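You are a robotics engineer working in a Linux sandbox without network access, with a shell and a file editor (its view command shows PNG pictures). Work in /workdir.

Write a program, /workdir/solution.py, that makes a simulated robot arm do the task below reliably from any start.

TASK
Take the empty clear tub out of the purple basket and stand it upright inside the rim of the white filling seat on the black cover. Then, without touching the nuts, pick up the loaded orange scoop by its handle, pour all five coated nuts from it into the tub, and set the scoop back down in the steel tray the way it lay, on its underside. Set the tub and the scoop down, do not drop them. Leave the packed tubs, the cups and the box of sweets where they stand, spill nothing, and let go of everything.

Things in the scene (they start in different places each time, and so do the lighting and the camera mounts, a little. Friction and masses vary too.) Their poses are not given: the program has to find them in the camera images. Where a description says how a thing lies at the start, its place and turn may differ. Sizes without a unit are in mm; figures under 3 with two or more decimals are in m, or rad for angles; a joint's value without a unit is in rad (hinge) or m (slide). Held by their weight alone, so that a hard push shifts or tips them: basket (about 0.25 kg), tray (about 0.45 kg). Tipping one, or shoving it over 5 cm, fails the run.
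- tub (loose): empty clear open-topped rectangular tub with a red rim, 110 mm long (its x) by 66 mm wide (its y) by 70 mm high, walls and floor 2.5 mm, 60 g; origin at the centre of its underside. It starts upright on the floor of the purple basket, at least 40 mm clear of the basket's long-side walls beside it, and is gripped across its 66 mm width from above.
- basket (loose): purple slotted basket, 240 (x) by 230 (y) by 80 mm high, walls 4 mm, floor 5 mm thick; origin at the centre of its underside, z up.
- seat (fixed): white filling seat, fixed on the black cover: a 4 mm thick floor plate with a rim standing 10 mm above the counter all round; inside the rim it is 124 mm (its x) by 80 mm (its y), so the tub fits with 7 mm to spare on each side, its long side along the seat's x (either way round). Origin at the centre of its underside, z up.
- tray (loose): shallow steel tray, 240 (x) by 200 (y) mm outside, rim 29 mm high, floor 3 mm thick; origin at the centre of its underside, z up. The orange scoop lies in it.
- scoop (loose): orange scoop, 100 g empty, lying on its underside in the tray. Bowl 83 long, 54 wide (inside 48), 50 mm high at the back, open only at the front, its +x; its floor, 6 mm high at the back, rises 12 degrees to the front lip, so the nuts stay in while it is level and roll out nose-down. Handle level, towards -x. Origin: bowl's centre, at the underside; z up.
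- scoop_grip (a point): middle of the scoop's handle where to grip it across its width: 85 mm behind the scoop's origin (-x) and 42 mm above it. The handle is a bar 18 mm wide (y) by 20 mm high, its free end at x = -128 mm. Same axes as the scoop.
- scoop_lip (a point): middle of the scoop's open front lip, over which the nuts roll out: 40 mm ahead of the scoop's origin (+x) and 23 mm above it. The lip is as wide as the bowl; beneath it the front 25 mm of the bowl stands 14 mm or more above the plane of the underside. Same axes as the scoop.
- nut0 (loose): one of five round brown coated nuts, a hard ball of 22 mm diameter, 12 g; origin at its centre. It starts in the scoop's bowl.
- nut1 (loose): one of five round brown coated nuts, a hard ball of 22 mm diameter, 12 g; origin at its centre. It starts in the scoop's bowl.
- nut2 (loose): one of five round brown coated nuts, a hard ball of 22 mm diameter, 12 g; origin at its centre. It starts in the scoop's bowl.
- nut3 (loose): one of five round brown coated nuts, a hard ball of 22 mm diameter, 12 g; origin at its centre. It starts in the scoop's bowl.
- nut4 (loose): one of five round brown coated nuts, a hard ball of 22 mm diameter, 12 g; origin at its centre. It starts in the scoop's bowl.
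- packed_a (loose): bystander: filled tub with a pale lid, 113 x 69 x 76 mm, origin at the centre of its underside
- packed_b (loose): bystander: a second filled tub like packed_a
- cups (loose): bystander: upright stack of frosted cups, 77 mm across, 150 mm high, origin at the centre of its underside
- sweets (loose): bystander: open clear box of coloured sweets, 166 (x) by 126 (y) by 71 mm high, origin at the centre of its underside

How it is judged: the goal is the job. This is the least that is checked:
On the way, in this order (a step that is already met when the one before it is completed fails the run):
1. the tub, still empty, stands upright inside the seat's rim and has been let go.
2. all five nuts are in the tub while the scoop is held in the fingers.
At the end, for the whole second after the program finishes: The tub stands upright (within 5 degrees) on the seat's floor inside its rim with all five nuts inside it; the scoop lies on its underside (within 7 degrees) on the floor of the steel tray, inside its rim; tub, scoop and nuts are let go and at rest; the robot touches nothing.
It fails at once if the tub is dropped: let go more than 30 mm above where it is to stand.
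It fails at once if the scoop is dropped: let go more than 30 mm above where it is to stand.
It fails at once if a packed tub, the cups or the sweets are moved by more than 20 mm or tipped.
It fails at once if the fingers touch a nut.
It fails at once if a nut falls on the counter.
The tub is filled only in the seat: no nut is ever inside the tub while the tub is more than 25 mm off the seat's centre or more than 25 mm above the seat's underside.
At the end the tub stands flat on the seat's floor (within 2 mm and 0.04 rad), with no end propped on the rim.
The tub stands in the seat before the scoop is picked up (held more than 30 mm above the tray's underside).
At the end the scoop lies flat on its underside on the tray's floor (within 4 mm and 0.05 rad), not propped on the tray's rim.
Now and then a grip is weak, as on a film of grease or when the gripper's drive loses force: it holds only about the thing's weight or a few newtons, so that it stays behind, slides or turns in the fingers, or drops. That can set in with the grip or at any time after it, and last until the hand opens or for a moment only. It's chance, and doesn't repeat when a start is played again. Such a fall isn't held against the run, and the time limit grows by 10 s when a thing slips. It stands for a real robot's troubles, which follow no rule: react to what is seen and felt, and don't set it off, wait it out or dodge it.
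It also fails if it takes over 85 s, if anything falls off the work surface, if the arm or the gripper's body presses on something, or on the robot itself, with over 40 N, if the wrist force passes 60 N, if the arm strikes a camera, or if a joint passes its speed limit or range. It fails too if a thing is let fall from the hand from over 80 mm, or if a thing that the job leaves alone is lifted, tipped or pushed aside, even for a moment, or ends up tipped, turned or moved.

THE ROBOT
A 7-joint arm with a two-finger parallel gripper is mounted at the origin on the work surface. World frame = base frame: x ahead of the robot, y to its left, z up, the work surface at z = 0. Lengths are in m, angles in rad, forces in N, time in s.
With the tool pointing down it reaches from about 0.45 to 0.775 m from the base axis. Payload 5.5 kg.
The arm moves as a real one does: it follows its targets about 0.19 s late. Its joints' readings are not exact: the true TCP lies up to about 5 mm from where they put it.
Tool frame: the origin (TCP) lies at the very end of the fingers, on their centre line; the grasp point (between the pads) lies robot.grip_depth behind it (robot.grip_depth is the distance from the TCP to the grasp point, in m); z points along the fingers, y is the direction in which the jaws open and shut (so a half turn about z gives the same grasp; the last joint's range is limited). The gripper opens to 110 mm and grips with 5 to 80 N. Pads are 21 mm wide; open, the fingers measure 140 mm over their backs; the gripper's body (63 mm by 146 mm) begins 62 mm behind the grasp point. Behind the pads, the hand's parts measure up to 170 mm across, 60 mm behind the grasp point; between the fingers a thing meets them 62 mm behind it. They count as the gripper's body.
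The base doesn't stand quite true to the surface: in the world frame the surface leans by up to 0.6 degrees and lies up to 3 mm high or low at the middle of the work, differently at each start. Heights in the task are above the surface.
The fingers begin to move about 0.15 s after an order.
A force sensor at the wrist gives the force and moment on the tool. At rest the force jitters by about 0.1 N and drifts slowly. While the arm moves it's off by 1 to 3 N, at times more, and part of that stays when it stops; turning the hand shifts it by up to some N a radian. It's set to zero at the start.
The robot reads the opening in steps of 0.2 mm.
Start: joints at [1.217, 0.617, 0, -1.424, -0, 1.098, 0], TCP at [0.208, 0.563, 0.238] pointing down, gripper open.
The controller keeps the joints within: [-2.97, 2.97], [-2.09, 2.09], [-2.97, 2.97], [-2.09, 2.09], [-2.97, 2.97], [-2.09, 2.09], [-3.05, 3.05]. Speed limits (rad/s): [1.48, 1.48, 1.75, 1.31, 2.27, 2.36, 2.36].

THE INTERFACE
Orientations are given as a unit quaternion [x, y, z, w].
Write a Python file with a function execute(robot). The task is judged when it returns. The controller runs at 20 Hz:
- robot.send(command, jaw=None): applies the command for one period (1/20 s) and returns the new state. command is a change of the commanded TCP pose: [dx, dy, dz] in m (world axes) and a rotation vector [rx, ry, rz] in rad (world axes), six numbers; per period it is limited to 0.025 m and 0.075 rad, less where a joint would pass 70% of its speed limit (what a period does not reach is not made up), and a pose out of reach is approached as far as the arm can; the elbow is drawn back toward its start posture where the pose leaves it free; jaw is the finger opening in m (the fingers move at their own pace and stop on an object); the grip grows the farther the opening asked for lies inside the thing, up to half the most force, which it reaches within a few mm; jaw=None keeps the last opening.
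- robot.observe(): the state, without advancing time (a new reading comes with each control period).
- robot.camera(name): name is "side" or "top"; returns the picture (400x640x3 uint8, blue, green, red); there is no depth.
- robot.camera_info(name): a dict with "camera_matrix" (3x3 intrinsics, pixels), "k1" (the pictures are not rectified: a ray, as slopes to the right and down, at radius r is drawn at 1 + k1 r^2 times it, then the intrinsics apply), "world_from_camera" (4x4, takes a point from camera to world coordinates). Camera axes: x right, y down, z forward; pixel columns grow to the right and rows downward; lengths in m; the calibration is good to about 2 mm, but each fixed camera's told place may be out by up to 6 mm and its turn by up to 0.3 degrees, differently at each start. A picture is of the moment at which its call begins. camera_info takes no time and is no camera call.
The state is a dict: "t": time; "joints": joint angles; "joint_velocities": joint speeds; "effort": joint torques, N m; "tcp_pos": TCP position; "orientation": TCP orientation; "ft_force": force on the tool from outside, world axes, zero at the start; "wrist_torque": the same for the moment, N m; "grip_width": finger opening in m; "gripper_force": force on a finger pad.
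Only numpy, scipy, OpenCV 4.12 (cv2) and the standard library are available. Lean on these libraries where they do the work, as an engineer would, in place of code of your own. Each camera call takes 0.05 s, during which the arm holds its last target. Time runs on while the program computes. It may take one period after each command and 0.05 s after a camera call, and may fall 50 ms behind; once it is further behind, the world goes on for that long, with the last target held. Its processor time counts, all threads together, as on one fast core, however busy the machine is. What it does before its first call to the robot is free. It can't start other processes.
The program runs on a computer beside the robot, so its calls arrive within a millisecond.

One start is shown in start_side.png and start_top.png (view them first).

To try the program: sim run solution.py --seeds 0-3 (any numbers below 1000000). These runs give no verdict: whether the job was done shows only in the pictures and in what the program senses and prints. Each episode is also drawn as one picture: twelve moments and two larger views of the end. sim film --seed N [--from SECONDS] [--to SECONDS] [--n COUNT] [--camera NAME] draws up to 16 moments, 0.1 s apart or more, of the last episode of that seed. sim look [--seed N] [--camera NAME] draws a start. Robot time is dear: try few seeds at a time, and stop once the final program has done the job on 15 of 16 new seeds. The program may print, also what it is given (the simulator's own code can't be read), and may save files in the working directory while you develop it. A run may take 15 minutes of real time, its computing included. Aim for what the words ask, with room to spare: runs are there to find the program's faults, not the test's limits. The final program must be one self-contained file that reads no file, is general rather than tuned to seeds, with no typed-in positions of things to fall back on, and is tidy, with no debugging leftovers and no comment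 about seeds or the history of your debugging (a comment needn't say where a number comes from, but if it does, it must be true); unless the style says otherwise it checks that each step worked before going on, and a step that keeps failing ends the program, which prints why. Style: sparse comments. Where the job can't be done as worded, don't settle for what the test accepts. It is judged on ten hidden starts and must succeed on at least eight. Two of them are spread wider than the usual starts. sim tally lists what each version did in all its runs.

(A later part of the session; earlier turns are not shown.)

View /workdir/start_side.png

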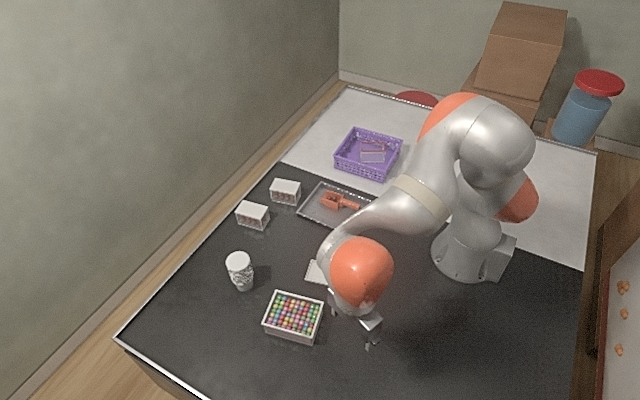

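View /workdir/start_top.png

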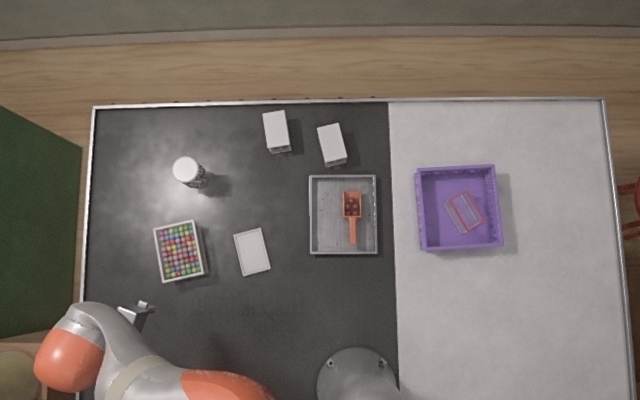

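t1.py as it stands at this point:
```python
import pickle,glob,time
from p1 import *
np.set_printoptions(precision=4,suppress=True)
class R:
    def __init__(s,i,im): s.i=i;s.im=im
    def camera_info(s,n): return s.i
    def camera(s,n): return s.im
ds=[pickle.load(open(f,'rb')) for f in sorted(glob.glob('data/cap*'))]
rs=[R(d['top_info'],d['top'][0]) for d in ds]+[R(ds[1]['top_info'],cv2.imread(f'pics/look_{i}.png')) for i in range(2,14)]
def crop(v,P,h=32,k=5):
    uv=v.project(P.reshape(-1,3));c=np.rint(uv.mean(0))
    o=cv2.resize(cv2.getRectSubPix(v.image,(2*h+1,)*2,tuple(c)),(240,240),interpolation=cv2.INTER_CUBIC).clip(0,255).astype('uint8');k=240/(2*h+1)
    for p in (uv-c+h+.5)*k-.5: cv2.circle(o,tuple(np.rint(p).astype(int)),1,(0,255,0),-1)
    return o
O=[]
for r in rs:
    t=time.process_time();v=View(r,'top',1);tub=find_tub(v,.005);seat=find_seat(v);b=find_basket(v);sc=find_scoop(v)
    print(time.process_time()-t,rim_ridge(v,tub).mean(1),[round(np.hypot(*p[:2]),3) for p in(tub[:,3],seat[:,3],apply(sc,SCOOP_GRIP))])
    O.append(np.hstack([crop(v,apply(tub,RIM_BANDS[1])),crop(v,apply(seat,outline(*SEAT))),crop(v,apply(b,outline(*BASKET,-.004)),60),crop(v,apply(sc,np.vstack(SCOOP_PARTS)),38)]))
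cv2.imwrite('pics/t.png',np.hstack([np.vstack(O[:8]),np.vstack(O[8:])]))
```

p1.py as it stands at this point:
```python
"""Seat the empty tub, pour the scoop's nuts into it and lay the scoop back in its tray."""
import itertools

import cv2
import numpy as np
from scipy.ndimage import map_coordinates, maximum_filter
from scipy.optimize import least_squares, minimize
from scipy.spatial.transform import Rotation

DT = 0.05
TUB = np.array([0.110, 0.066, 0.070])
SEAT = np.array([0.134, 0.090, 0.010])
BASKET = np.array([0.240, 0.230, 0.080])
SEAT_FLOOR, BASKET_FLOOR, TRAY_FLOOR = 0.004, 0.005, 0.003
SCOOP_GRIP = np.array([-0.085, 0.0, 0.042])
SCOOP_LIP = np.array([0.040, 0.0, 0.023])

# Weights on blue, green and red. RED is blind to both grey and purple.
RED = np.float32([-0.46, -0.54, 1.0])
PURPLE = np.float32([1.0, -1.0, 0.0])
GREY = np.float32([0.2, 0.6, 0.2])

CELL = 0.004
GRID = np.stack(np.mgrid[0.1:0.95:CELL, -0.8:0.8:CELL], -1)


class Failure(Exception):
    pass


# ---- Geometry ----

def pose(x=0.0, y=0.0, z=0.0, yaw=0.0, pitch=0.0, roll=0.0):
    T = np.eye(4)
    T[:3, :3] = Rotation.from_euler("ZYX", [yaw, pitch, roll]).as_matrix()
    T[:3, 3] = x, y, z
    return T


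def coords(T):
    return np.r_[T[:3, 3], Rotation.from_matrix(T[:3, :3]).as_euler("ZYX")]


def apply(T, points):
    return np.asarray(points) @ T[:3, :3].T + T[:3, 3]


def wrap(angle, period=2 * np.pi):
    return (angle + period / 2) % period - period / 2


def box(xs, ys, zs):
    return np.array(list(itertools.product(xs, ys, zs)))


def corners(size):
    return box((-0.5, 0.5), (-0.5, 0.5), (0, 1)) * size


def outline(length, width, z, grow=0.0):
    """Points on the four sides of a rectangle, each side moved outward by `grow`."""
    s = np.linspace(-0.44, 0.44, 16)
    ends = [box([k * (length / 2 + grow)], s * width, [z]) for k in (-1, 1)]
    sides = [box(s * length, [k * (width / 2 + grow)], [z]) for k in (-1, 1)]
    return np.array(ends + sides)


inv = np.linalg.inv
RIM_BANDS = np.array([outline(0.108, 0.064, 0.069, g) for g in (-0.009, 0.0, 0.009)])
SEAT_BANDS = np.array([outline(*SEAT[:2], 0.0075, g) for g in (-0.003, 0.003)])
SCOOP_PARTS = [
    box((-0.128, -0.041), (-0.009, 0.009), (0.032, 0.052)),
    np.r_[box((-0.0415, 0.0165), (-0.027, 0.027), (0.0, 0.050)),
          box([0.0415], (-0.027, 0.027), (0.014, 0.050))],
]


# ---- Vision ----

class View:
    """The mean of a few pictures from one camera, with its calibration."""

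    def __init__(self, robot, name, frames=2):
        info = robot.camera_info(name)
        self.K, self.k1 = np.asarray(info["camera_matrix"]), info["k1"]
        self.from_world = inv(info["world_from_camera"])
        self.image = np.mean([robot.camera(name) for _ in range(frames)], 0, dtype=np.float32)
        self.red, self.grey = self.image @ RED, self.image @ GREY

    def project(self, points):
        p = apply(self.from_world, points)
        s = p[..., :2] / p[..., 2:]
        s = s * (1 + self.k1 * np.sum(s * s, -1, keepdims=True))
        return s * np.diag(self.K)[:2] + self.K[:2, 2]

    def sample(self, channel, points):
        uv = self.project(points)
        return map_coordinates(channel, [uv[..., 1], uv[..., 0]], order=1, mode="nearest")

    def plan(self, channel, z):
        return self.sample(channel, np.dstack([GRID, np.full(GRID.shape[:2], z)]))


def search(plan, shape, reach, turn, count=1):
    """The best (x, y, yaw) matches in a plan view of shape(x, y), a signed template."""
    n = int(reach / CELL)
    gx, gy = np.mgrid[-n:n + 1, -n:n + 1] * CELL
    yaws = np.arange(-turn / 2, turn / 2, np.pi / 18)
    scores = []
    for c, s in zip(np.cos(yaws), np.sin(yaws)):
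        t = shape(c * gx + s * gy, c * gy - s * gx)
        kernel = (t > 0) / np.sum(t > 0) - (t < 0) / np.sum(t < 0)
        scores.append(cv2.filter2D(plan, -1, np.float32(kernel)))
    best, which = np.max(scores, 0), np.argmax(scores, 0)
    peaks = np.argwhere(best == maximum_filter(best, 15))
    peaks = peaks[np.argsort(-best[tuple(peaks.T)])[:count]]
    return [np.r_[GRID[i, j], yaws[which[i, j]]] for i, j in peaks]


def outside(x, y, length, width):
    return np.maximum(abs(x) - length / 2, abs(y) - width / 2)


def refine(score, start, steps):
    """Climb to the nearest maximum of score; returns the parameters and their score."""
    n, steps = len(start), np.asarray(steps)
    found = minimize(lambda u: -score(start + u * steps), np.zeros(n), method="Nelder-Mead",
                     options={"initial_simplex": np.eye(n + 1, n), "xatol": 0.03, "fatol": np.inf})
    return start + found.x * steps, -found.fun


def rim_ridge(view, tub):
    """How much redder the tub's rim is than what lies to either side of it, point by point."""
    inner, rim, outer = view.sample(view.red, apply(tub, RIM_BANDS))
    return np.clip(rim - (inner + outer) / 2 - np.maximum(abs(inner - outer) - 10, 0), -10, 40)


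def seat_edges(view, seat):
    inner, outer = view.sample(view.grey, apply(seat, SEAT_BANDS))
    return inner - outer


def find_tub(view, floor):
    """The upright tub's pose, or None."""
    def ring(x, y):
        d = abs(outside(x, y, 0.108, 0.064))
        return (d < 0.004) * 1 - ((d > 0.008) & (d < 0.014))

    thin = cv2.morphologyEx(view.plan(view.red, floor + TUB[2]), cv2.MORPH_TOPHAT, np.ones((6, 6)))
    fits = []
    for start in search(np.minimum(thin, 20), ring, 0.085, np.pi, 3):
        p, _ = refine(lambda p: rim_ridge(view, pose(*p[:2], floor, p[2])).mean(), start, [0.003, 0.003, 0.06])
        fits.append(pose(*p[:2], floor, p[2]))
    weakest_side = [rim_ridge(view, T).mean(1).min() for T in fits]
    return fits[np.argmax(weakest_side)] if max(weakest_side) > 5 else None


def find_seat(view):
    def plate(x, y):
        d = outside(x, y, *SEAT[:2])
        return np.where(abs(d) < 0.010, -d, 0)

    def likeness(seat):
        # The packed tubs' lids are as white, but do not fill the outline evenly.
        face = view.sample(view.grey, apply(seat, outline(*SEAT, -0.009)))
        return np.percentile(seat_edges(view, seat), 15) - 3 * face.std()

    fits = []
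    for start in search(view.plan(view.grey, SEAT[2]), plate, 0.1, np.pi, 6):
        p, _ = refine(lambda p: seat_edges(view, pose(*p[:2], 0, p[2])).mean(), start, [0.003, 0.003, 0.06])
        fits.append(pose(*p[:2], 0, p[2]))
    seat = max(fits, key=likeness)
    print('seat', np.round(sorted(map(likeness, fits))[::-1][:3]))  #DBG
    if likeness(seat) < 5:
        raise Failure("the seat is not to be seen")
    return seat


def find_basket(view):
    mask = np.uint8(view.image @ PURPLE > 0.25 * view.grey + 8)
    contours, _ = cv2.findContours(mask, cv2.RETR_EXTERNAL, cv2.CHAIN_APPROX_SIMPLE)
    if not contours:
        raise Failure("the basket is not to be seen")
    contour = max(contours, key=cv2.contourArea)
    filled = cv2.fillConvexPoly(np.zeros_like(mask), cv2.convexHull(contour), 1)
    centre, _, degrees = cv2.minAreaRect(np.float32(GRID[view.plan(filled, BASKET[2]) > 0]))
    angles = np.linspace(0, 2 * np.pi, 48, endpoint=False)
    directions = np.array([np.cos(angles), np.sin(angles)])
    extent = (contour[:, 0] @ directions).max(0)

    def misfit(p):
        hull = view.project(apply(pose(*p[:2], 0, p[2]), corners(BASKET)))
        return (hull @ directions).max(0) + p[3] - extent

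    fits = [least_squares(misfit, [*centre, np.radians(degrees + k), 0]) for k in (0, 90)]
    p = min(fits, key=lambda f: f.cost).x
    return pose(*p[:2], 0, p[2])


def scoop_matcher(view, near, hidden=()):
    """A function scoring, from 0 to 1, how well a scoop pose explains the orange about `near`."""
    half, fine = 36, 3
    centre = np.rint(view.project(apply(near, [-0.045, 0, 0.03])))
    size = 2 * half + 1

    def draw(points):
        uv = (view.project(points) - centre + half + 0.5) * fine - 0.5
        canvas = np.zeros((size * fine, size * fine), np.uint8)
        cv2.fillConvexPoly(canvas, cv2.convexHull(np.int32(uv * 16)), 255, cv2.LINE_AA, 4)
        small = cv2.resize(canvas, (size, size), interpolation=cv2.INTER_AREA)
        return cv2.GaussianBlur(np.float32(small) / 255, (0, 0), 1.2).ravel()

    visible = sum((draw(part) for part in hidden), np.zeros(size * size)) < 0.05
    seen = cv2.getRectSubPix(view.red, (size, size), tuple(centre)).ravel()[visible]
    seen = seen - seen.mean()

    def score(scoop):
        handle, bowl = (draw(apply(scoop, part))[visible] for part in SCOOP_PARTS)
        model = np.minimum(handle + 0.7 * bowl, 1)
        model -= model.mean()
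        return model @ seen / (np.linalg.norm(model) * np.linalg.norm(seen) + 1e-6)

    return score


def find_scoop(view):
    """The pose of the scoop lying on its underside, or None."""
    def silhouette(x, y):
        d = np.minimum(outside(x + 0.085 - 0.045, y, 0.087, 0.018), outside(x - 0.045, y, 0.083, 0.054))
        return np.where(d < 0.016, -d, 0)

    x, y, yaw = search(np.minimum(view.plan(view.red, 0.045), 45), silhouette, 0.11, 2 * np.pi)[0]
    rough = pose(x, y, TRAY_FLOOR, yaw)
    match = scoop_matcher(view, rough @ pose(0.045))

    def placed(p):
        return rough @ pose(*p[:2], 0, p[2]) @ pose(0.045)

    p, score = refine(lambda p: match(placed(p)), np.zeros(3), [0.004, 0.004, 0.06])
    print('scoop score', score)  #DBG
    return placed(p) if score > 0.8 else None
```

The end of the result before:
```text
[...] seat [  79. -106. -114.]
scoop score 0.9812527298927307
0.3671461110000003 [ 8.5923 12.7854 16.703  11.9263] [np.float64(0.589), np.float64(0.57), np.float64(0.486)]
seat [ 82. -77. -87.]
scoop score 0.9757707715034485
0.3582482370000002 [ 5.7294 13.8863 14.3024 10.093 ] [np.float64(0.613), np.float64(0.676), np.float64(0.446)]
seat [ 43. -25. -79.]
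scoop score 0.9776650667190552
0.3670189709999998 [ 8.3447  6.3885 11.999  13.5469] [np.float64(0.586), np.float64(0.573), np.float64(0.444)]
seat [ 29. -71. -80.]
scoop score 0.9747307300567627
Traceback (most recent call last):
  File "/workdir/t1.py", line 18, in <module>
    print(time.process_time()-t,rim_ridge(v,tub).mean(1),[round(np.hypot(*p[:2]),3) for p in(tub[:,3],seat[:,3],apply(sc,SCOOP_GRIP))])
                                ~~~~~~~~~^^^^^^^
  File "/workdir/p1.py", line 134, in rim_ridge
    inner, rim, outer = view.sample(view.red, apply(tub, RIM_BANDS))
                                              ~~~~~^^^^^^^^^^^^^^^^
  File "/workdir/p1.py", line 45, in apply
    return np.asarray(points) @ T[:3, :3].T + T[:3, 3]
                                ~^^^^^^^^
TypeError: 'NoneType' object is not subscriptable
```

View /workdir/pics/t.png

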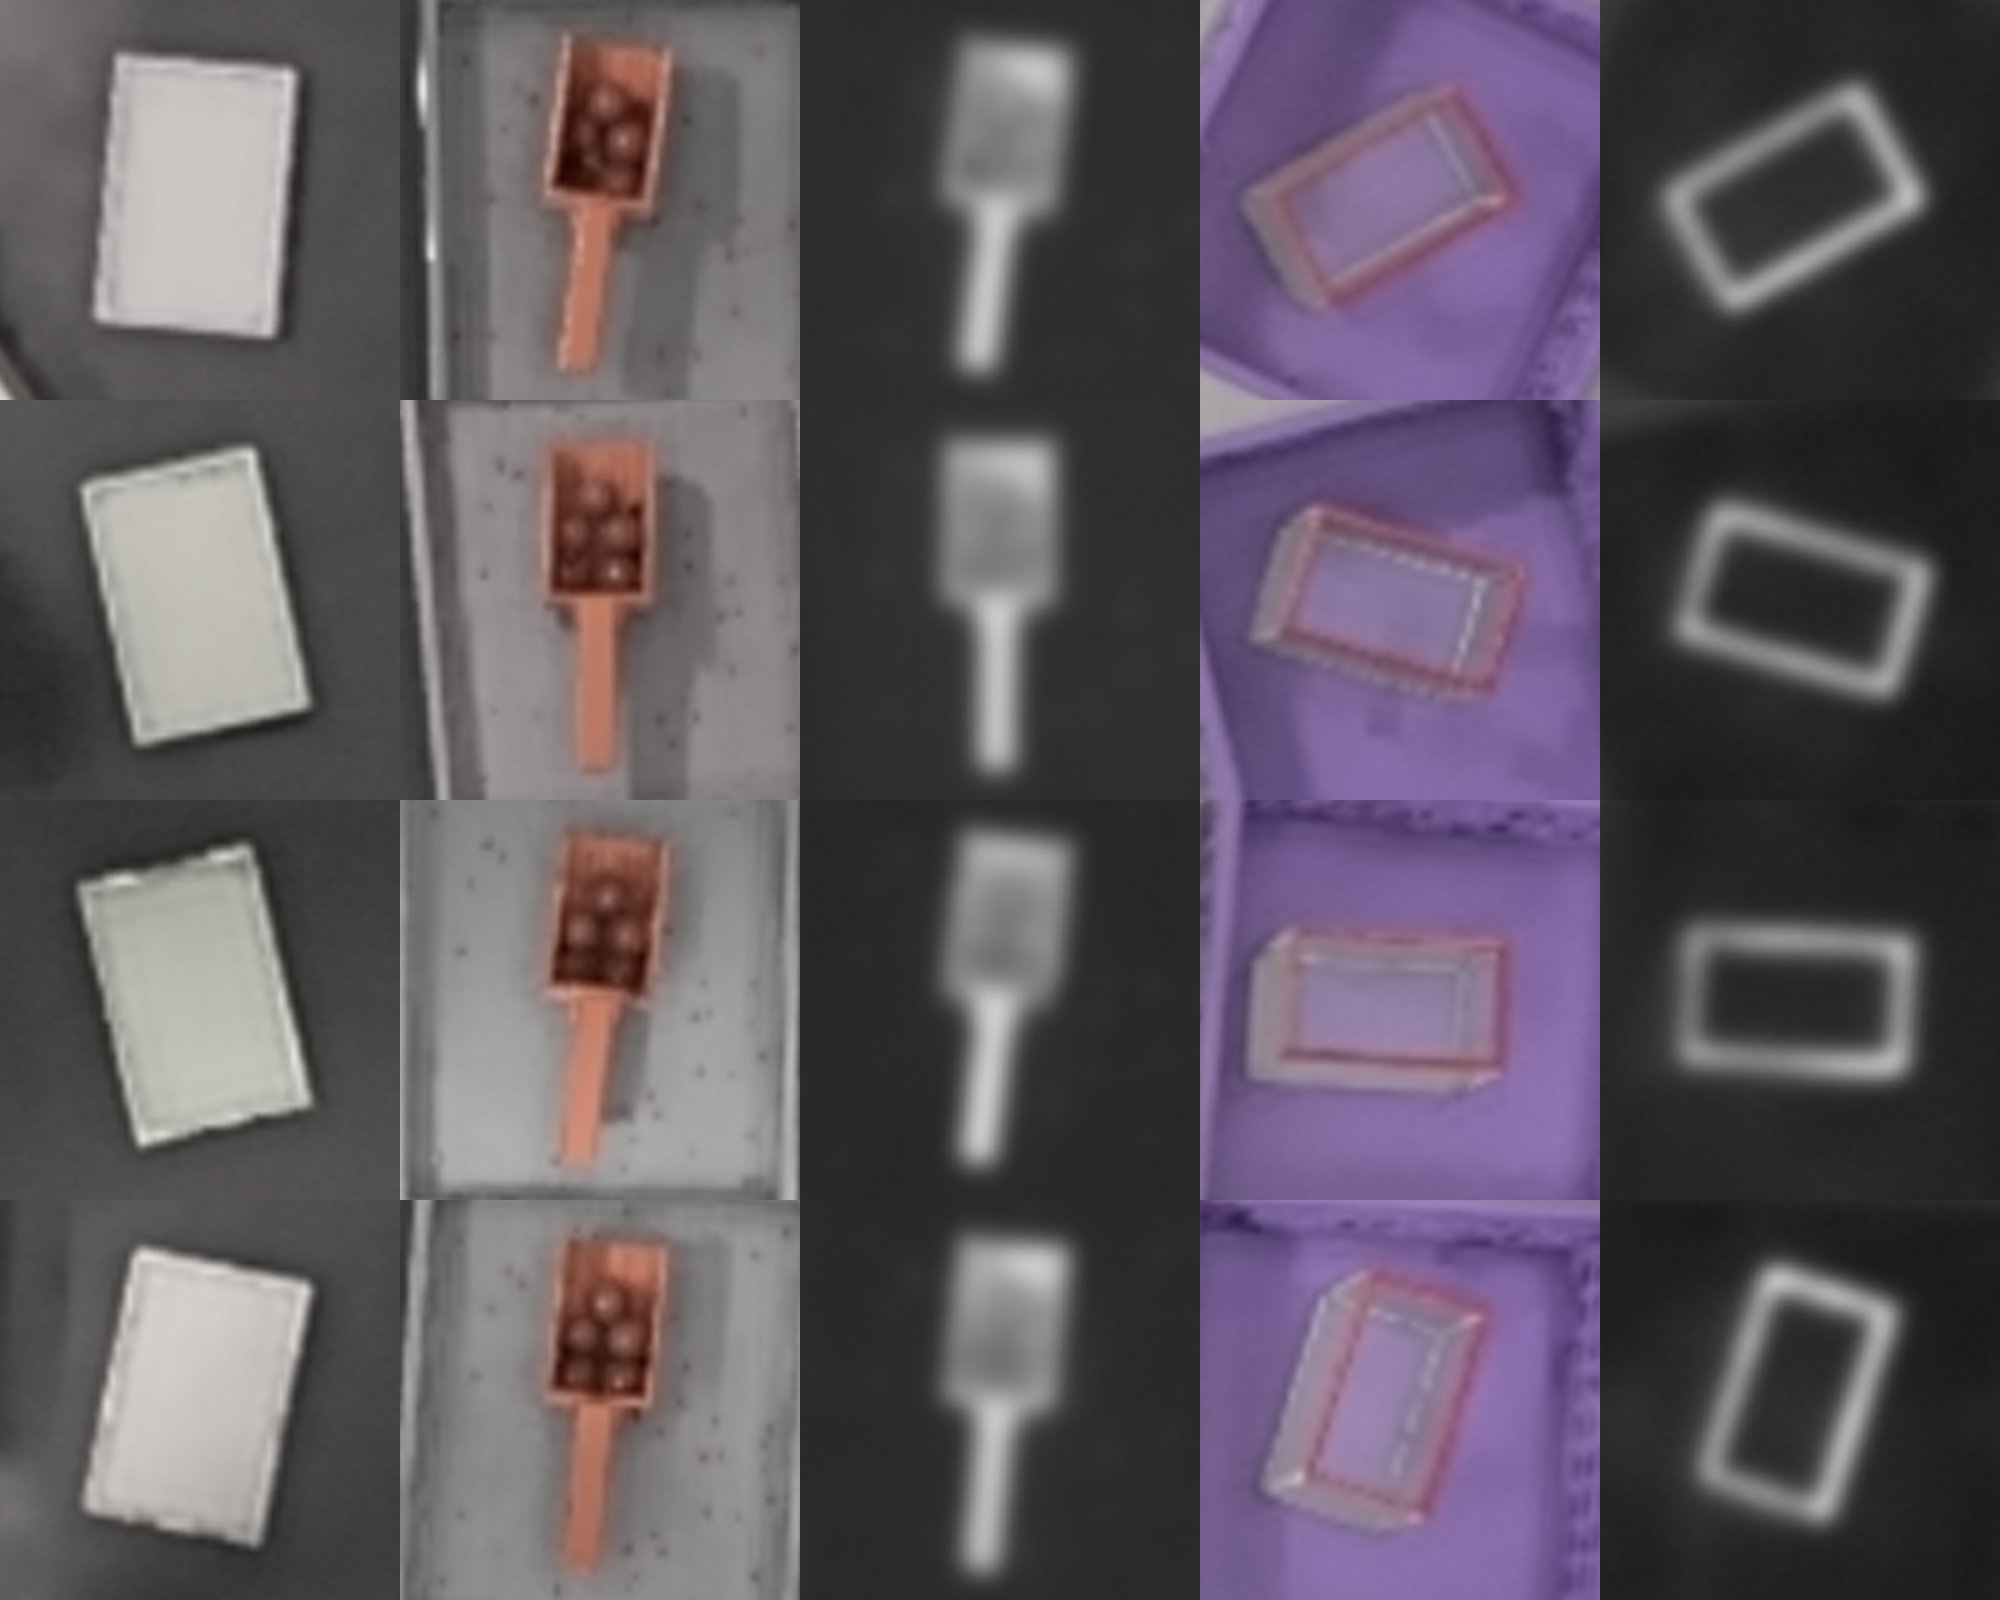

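```bash
cd /workdir; sed -i 's/(-0.009, 0.0, 0.009)/(-0.013, 0.0, 0.013)/; s/max(weakest_side) > 5/max(weakest_side) > 4/; s/np.ones((6, 6))/np.ones((7, 7))/; s/(d > 0.008) & (d < 0.014)/(d > 0.010) \& (d < 0.017)/' p1.py
cat >> t1.py <<'E'
for r in rs[:4]:
    v=View(r,'top',1);tub=find_tub(v,.005);seat=find_seat(v)
    print(refine(lambda p:v.sample(v.red,apply(tub@pose(p[0],p[1],0,p[2]),outline(p[3],p[4],.069))).mean(),np.array([0,0,0,.108,.064]),[.002,.002,.02,.002,.002]),
    refine(lambda p:np.diff([v.sample(v.grey,apply(seat@pose(p[0],p[1],0,p[2]),outline(p[3],p[4],.0075,g))).mean() for g in(.002,-.002)])[0],np.array([0,0,0,.134,.09]),[.002,.002,.02,.002,.002]))
E
python3 t1.py | grep -v scoop
```

View /workdir/pics/t.png

```text
seat [ 61. -13. -32.]
0.41429535900000003 [13.3839 18.9989 22.2215 15.3598] [np.float64(0.435), np.float64(0.634), np.float64(0.458)]
seat [  71.  -20. -124.]
0.38620041800000005 [18.7814 12.3471 17.3079 18.7697] [np.float64(0.559), np.float64(0.517), np.float64(0.435)]
seat [  45.  -55. -104.]
0.3812258060000002 [ 9.3681 15.4142 18.5108 16.6442] [np.float64(0.658), np.float64(0.625), np.float64(0.42)]
seat [  49.  -81. -132.]
0.37431826400000023 [11.6569 20.5354 23.9981 17.3052] [np.float64(0.666), np.float64(0.547), np.float64(0.425)]
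seat [ 67. -34. -39.]
0.38237321599999996 [19.8846 14.2101 17.7697 20.0895] [np.float64(0.613), np.float64(0.497), np.float64(0.412)]
seat [  79. -106. -114.]
0.38932703999999996 [12.7855 17.9644 24.2278 17.0786] [np.float64(0.589), np.float64(0.57), np.float64(0.486)]
seat [ 82. -77. -87.]
0.34185217199999984 [11.6991 22.9038 20.8806 15.6301] [np.float64(0.613), np.float64(0.676), np.float64(0.446)]
seat [ 43. -25. -79.]
0.37812181499999964 [13.2139 11.0691 18.6417 19.8253] [np.float64(0.586), np.float64(0.573), np.float64(0.444)]
seat [ 29. -71. -80.]
0.37544380400000055 [ 6.2817  6.6721 18.0266 11.053 ] [np.float64(0.534), np.float64(0.623), np.float64(0.506)]
seat [ 90. -47. -53.]
0.37146598299999933 [21.376  15.2884 18.9129 22.5473] [np.float64(0.447), np.float64(0.516), np.float64(0.506)]
seat [ 67. -42. -47.]
0.3610350389999999 [17.838  16.0209 18.723  22.1521] [np.float64(0.583), np.float64(0.594), np.float64(0.536)]
seat [ 68. -36. -46.]
0.38171886599999993 [11.9253 14.4611 19.5459 13.4033] [np.float64(0.45), np.float64(0.679), np.float64(0.476)]
seat [ 77. -45. -70.]
0.3950990250000004 [14.7598 18.602  22.2519 15.9717] [np.float64(0.496), np.float64(0.604), np.float64(0.512)]
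seat [ 64. -43. -58.]
0.3710891319999998 [16.1256 14.3317 17.9229 19.4039] [np.float64(0.581), np.float64(0.599), np.float64(0.46)]
seat [ 96. -41. -48.]
0.36959382299999977 [13.0679 18.4932 22.5174 17.2736] [np.float64(0.529), np.float64(0.397), np.float64(0.45)]
seat [  66.  -76. -171.]
0.3727806730000003 [16.0534 13.9015 18.1003 21.1282] [np.float64(0.604), np.float64(0.611), np.float64(0.464)]
seat [ 61. -13. -32.]
(array([ 0.0004, -0.0006, -0.003 ,  0.1048,  0.0618]), np.float64(27.34076690673828)) (array([-0.    , -0.0001, -0.0004,  0.1349,  0.0916]), np.float64(76.9072265625))
seat [  71.  -20. -124.]
(array([-0.0004,  0.0001, -0.0071,  0.1041,  0.0616]), np.float64(24.868690490722656)) (array([-0.0002, -0.0002,  0.0004,  0.1346,  0.09  ]), np.float64(86.47438049316406))
seat [  45.  -55. -104.]
(array([ 0.0011, -0.0005,  0.0397,  0.1035,  0.0599]), np.float64(23.627517700195312)) (array([-0.0001,  0.    ,  0.0004,  0.1345,  0.0902]), np.float64(84.06688690185547))
seat [  49.  -81. -132.]
(array([ 0.0008, -0.0004,  0.01  ,  0.1041,  0.0609]), np.float64(28.240114212036133)) (array([-0.0001,  0.0001, -0.0039,  0.1347,  0.0914]), np.float64(78.28224182128906))
```

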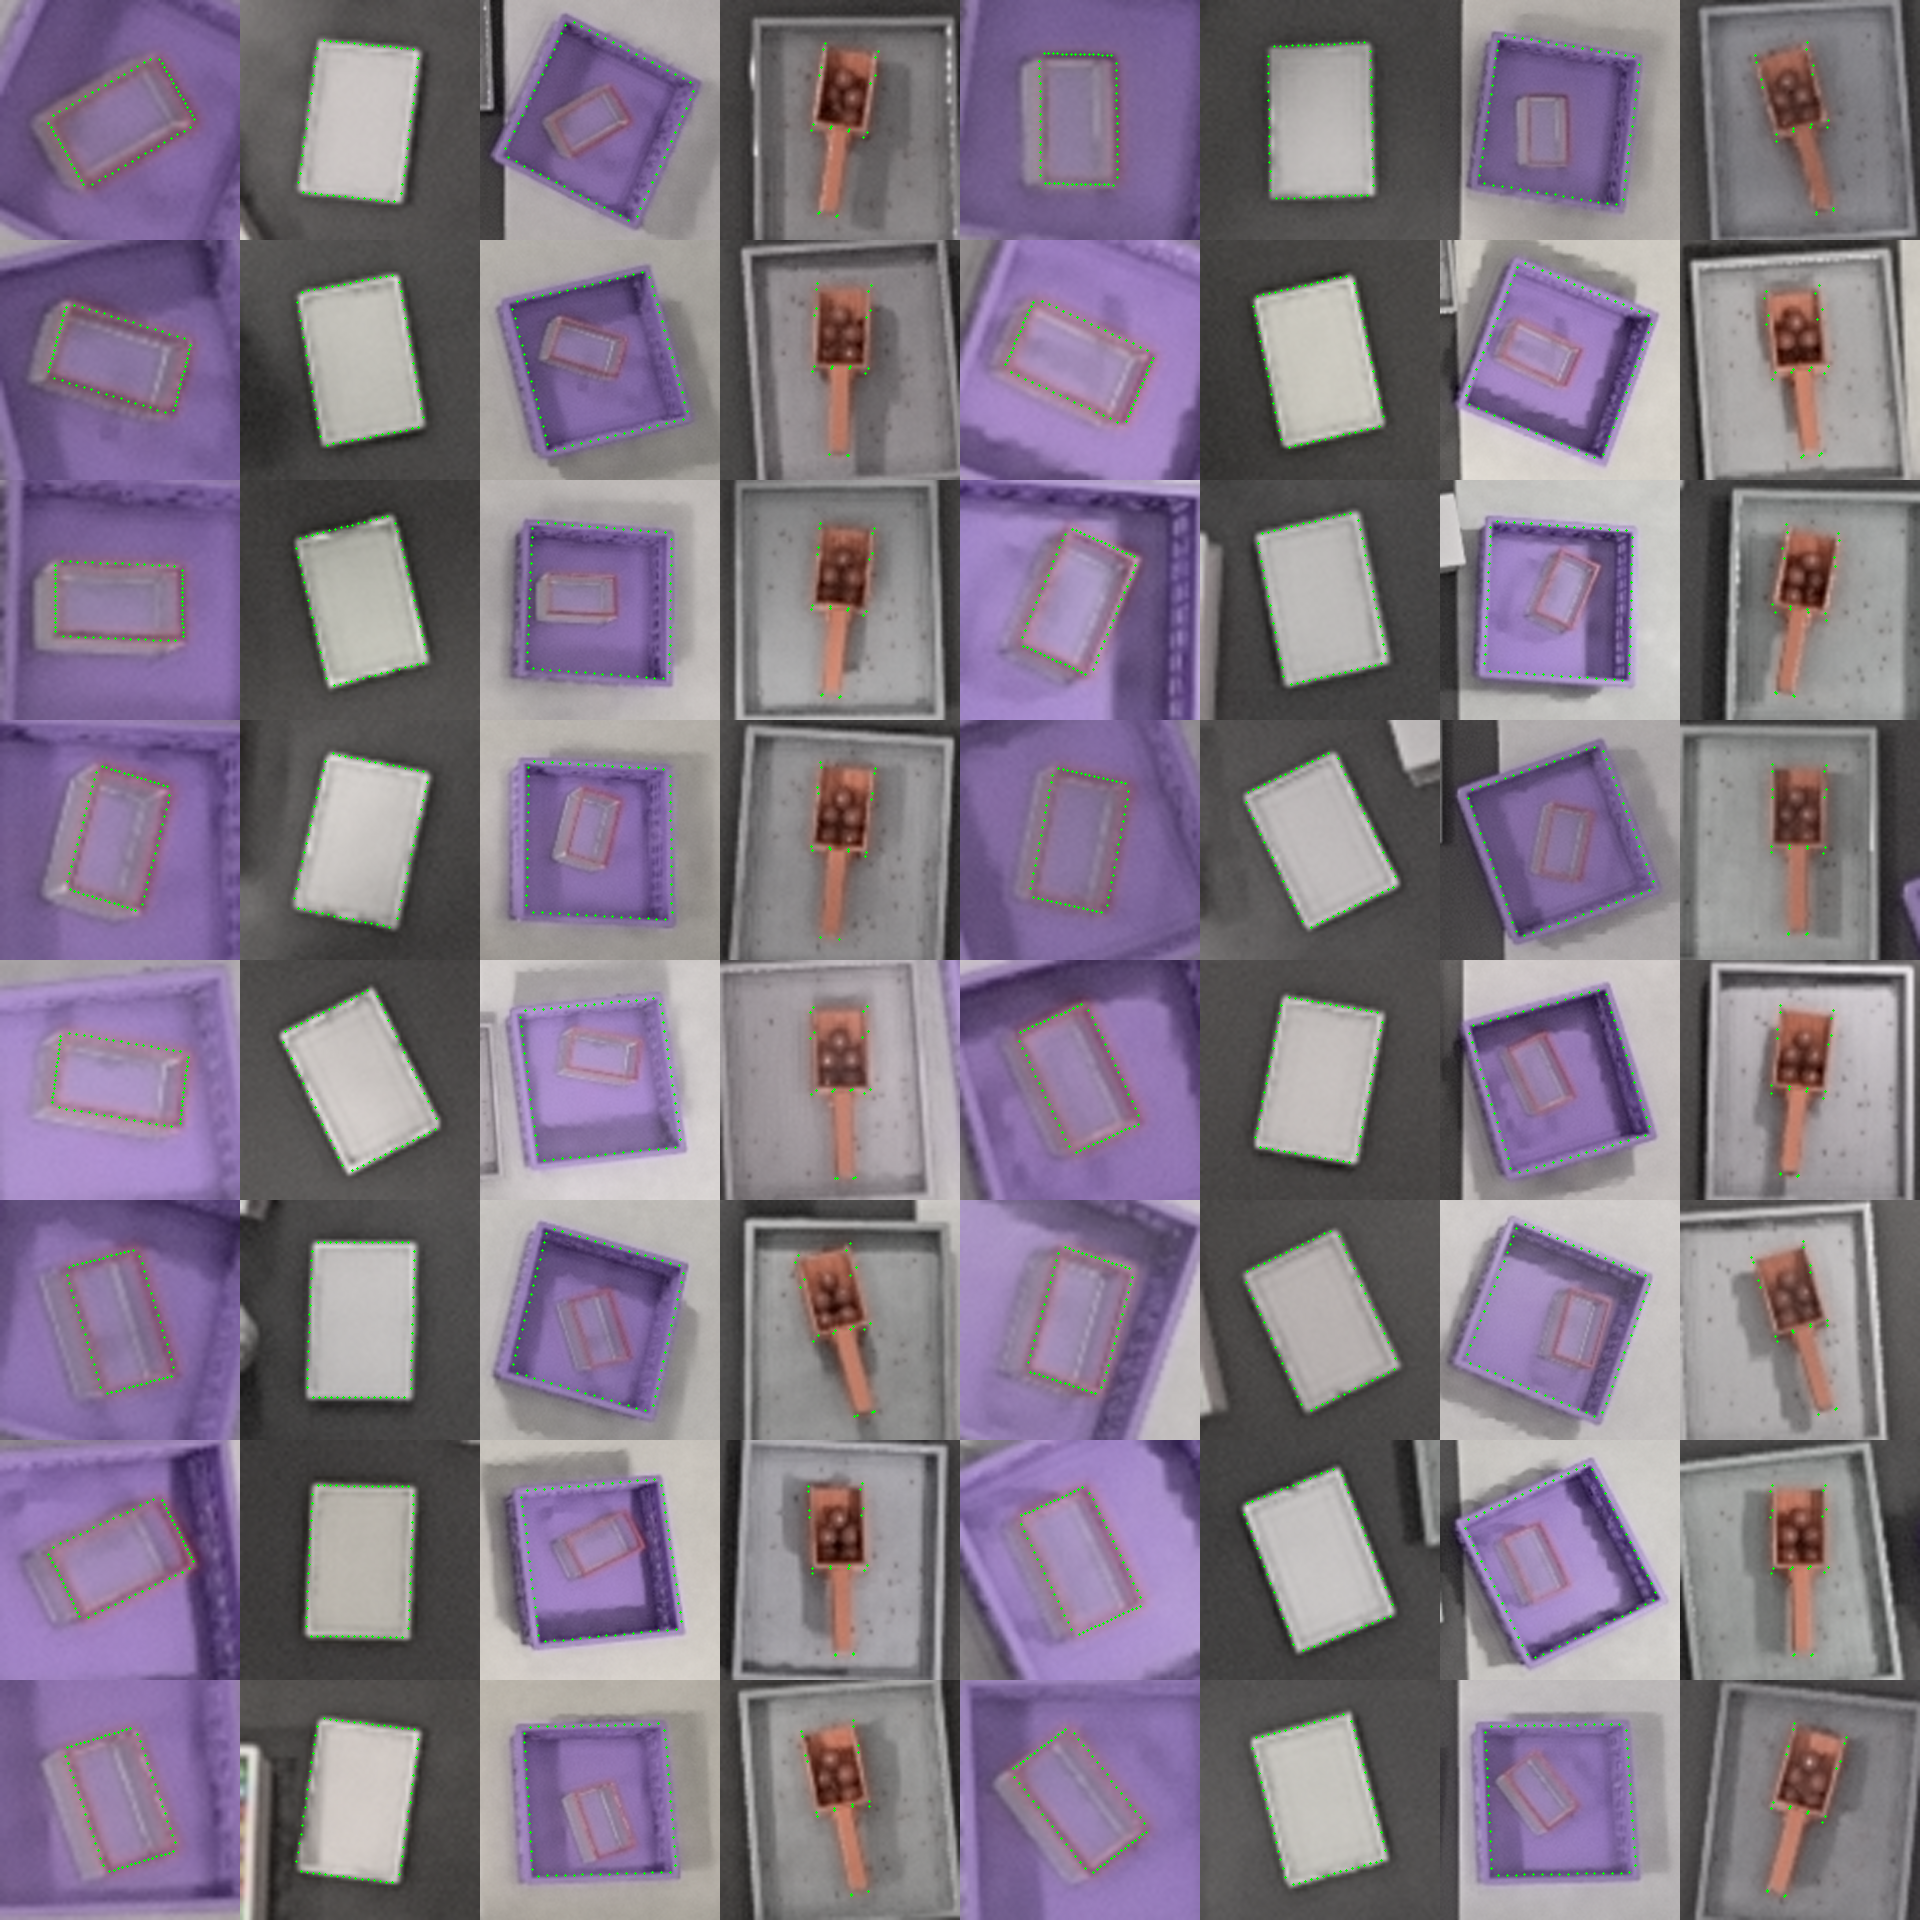

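```bash
cd /workdir; sed -i 's/0.108, 0.064/0.105, 0.061/' p1.py
cat > p2.py <<'E'


# ---- Motion ----
# Poses are those of the hand: origin at the grasp point, y across the jaws, z up along the fingers.

UPPER_ARM, FOREARM, SHOULDER, WRIST = 0.42, 0.40, [0, 0, 0.36], [0, 0, 0.272]
HAND_PARTS = [box((-0.035, 0.035), (-0.085, 0.085), (0.055, 0.15)),
              box((-0.07, 0.07), (-0.07, 0.07), (0.15, 0.36)),
              box((-0.012, 0.012), (-0.026, 0.026), (-0.013, 0.06))]


def stretch(hand):
    """Distance from shoulder to wrist."""
    return np.linalg.norm(apply(hand, WRIST) - SHOULDER)


def overreach(hand):
    return max(0.425 - stretch(hand), stretch(hand) - 0.79, 0)


def rough_joints(hand):
    x, y, z = apply(hand, WRIST) - SHOULDER
    cosine = (x * x + y * y + z * z - UPPER_ARM ** 2 - FOREARM ** 2) / (2 * UPPER_ARM * FOREARM)
    elbow = np.arccos(np.clip(cosine, -1, 1))
    return np.array([np.arctan2(y, x), np.arctan2(np.hypot(x, y), z) - elbow / 2, elbow])


def at_height(T, z):
    return pose(z=z - T[2, 3]) @ T


def line(a, b):
    p, q = coords(a), coords(b)
    q[3] = p[3] + wrap(q[3] - p[3])
    return lambda s: pose(*(p + s * (q - p)))


def arc(a, b):
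    """A path round the base that never winds the last joint past a half turn."""
    def polar(T):
        x, y, z, yaw, pitch, roll = coords(T)
        bearing = np.arctan2(y, x)
        return np.array([np.hypot(x, y), bearing, z, wrap(yaw - bearing), pitch, roll])

    def path(s):
        r, bearing, z, yaw, pitch, roll = p + s * (q - p)
        return pose(r * np.cos(bearing), r * np.sin(bearing), z, yaw + bearing, pitch, roll)

    p, q = polar(a), polar(b)
    return path


class Arm:
    def __init__(self, robot):
        self.robot = robot
        self.tool = pose(z=-robot.grip_depth, pitch=np.pi)
        self.state = robot.observe()
        self.target = self.hand

    @property
    def hand(self):
        T = pose(*self.state["tcp_pos"])
        T[:3, :3] = Rotation.from_quat(self.state["orientation"]).as_matrix()
        return T @ inv(self.tool)

    @property
    def width(self):
        return self.state["grip_width"]

    def step(self, target, jaw=None):
        a, b = self.target @ self.tool, target @ self.tool
        turn = Rotation.from_matrix(b[:3, :3] @ a[:3, :3].T).as_rotvec()
        self.state = self.robot.send(np.r_[b[:3, 3] - a[:3, 3], turn], jaw=jaw)
        self.target = target

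    def wait(self, seconds):
        for _ in range(round(seconds / DT)):
            self.step(self.target)

    def follow(self, path, speed=0.6, spin=1.2, accel=1.5, stop=None):
        """Run along path(0..1) with smooth speed; True if `stop` cut it short."""
        poses = [path(s) for s in np.linspace(0, 1, 11)]
        pairs = list(zip(poses, poses[1:]))
        length = 10 * max(np.linalg.norm((b - a)[:3, 3]) for a, b in pairs)
        turn = 10 * max(Rotation.from_matrix(b[:3, :3] @ a[:3, :3].T).magnitude() for a, b in pairs)
        swing = 10 * max(abs(rough_joints(b) - rough_joints(a)).max() for a, b in pairs)
        cruise = max(length / speed, turn / spin, swing / 0.8, np.sqrt(length / accel), DT)
        ramp = max(length / cruise / accel, turn / cruise / 3, 0.1)
        rate = np.convolve(np.ones(int(np.ceil(cruise / DT))), np.hanning(int(1.5 * ramp / DT) + 2)[1:-1])
        for s in np.cumsum(rate) / rate.sum():
            self.step(path(s))
            if stop and stop():
                self.step(self.hand)
                return True
        return False

    def move(self, goal, **limits):
        return self.follow(line(self.target, goal), **limits)

    def swing(self, goal, **limits):
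        self.follow(arc(self.target, goal), **limits)

    def settle(self):
        """Wait for the arm, and make up for anything the controller has cut from the commands."""
        goal = self.target
        for _ in range(3):
            self.wait(0.4)
            error = coords(inv(goal) @ self.hand)
            print('settle', self.state['t'], np.round(error*1000,1))  #DBG
            if abs(error[:3]).max() < 0.001 and abs(error[3:]).max() < 0.006:
                return
            self.target = self.hand
            self.move(goal, speed=0.1, spin=0.4)

    def jaws(self, opening):
        self.step(self.target, opening)
        self.wait(0.25)
        for _ in range(40):
            before = self.width
            self.wait(0.1)
            if abs(self.width - before) < 0.0003:
                break

    def feeler(self, newtons):
        base = self.state["ft_force"][2]
        return lambda: self.state["ft_force"][2] - base > newtons
E
cat > p3.py <<'E'


def execute(robot):
    arm=Arm(robot)
    top=View(robot,'top')
    tub=find_tub(top,BASKET_FLOOR);seat=find_seat(top);scoop=find_scoop(top)
    def both(): View(robot,'side',1);View(robot,'top',1)
    def face(T):
        c=coords(T);b=np.arctan2(c[1],c[0]);c[3]=b+wrap(c[3]-b,np.pi);return pose(*c)
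    tub=face(tub);seat=face(seat)
    print(coords(tub),coords(seat),coords(scoop))
    g=pose(z=0.046)
    arm.step(arm.target,0.096)
    arm.swing(at_height(tub,0.2));arm.move(at_height(tub,0.115));arm.settle();both()
    print(arm.move(tub@g,speed=.05,stop=arm.feeler(6)));arm.settle()
    arm.jaws(0.05);both()
    arm.move(at_height(tub,0.16),speed=.2)
    goal=seat@pose(z=SEAT_FLOOR)@g
    arm.swing(at_height(goal,.16));arm.move(pose(z=.018)@goal,speed=.2);arm.settle();both()
    print(arm.move(pose(z=-.01)@goal,speed=.01,stop=arm.feeler(3)),arm.hand[2,3]-goal[2,3]);arm.wait(.3)
    arm.jaws(.086);arm.move(at_height(goal,.13),speed=.2)
    g=pose(*SCOOP_GRIP,pitch=0.05)
    arm.step(arm.target,0.06)
    arm.swing(at_height(scoop@g,.13));arm.settle();both()
    t2=find_tub(View(robot,'top'),SEAT_FLOOR)
    if t2 is not None: print('tub in seat',coords(inv(seat)@t2))
    print(arm.move(scoop@g,speed=.08,stop=arm.feeler(6)));arm.settle()
    arm.jaws(0);both()
    arm.move(pose(z=.012)@scoop@g,speed=.05);arm.settle();both()
    def pour(p): return seat@pose(-.022,0,.074+.028-.012*max(p,0)/.55,pitch=p)@pose(*-SCOOP_LIP)@g
    arm.move(at_height(scoop@g@pose(pitch=-.1),.13),speed=.2)
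    arm.swing(at_height(pour(-.1),.13),accel=.7);arm.move(pour(0.0));arm.settle();both()
    arm.follow(lambda s:pour(.55*s),spin=.2);arm.wait(1);both()
    arm.follow(lambda s:pour(.55*(1-s)));arm.settle();both()
    arm.swing(at_height(scoop@g,.13));arm.move(pose(z=.01)@scoop@g,speed=.2);arm.settle();both()
    print(arm.move(pose(z=-.006)@scoop@g,speed=.01,stop=arm.feeler(3)),(arm.hand-scoop@g)[2,3]);arm.wait(.3)
    arm.jaws(.05);arm.move(at_height(arm.target,.2));arm.settle();both()
E
cat > rec.py <<'E'


import pickle as _pk
np.set_printoptions(precision=4,suppress=True,linewidth=160)
class _Rec:
    def __init__(s,r): s.r=r;s.grip_depth=r.grip_depth;s.log=[];s.im=[];s.jaw=None
    def observe(s): return s.r.observe()
    def camera_info(s,n): return s.r.camera_info(n)
    def camera(s,n):
        st=s.r.observe();i=s.r.camera(n);s.im.append((n,st,i));return i
    def send(s,c,jaw=None):
        if jaw is not None: s.jaw=jaw
        st=s.r.send(c,jaw=jaw);s.log.append((np.array(c),s.jaw,st));return st
_execute=execute
def execute(robot):
    r=_Rec(robot)
    try: _execute(r)
    finally:
        info={c:robot.camera_info(c) for c in('top','side')}
        n=int(abs(info['top']['world_from_camera'][0][3])*1e7)
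        print('log',n,'t',robot.observe()['t'])
        _pk.dump(dict(info=info,log=r.log,im=r.im),open(f'/workdir/data/run_{n}.pkl','wb'))
E
cat p1.py p2.py p3.py rec.py > dev.py; time sim run dev.py --seeds 0-1
```

```text
seed 0: ran (35.18 s, 0.48 s of it while the program computed)
  peaks (forces smoothed over 0.04 s; joint_speed as a share of its limit): {'wrist_N': 34.43, 'joint_speed': 0.53}
  printed:
    seat [  50.  -80. -133.]
    scoop score 0.9769483208656311
    [ 0.5403 -0.3903  0.005  -0.3063  0.      0.    ] [ 0.4302  0.3386  0.     -0.199   0.      0.    ] [ 0.501   0.0782  0.003  -0.1114  0.      0.    ]
    settle 4.275 [-1.   8.4  0.7  0.   0.2  0. ]
    settle 4.875 [ 0.   0.2 -0.4 -0.  -0.2 -0. ]
    False
    settle 6.775 [ 0.  -0.  -0.2  0.  -0.1 -0. ]
    settle 11.125 [-0.1 -2.3  0.   0.  -0.  -0.1]
    settle 11.675 [ 0.  -0.  -0.4 -0.  -0.1  0.1]
    True 0.0031412836258968707
    settle 16.325 [ 0.1  0.4 -0.4 -0.2 -0.2  0.1]
    tub in seat [ 0.0038  0.002   0.004  -0.008   0.      0.    ]
    False
    settle 18.175 [ 0.   0.  -0.2 -0.  -0.1  0.1]
    settle 19.425 [ 0.   0.  -0.6  0.  -0.   0.1]
    settle 22.725 [ 0.  -0.  -0.4 -0.1 -0.5 -0. ]
    settle 28.225 [ 0.  -0.  -0.4  0.   0.7 -0.1]
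    settle 30.475 [-0.  -0.   0.  -0.1  0.1  0. ]
    True 0.00024116351943907766
    settle 33.725 [ 0.1  0.  -0.9 -0.  -0.2  0.1]
    log 3499355 t 33.825
seed 1: ran (34.33 s, 0.33 s of it while the program computed)
  peaks (forces smoothed over 0.04 s; joint_speed as a share of its limit): {'wrist_N': 23.1, 'joint_speed': 0.53}
  printed:
    seat [  45.  -56. -105.]
    scoop score 0.9832163453102112
    [ 0.5729 -0.3239  0.005  -1.6113  0.      0.    ] [0.5459 0.304  0.     0.2299 0.     0.    ] [ 0.5019  0.0338  0.003  -0.1229  0.      0.    ]
    settle 4.3333 [-0.  -0.   0.4 -0.   0.  -0.2]
    False
    settle 6.2333 [-0.  -0.   0.1 -0.   0.  -0.1]
    settle 10.5333 [-0.1 -0.   0.4  0.   0.2 -0. ]
    True 0.005970712505024428
    settle 15.1333 [ 0.2  0.3  0.   0.5 -0.1 -0. ]
    tub in seat [0.0064 0.005  0.004  0.0121 0.     0.    ]
    False
    settle 16.9333 [-0.  -0.   0.2 -0.   0.  -0. ]
    settle 18.1833 [-0.1 -0.  -0.2  0.   0.2 -0. ]
    settle 21.1833 [ 1.4 -0.2  0.2 -0.1  0.6 -0.3]
    settle 21.7333 [ 0.1  0.  -0.   0.   0.3  0.1]
    settle 27.3333 [-0.   0.   0.   0.1  1.7 -0.1]
    settle 29.3833 [-0.1  0.   0.4  0.1  0.7 -0. ]
    True -0.002255164554682401
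    settle 32.9333 [ 0.1  0.  -0.5  0.   0.3  0.1]
    log 3429176 t 33.0333
seed 0 drawn, picture: /workdir/pics/film_6_0.png
seed 1 drawn, picture: /workdir/pics/film_6_1.png
2 run

real	0m35.330s
user	0m0.025s
sys	0m0.009s
```

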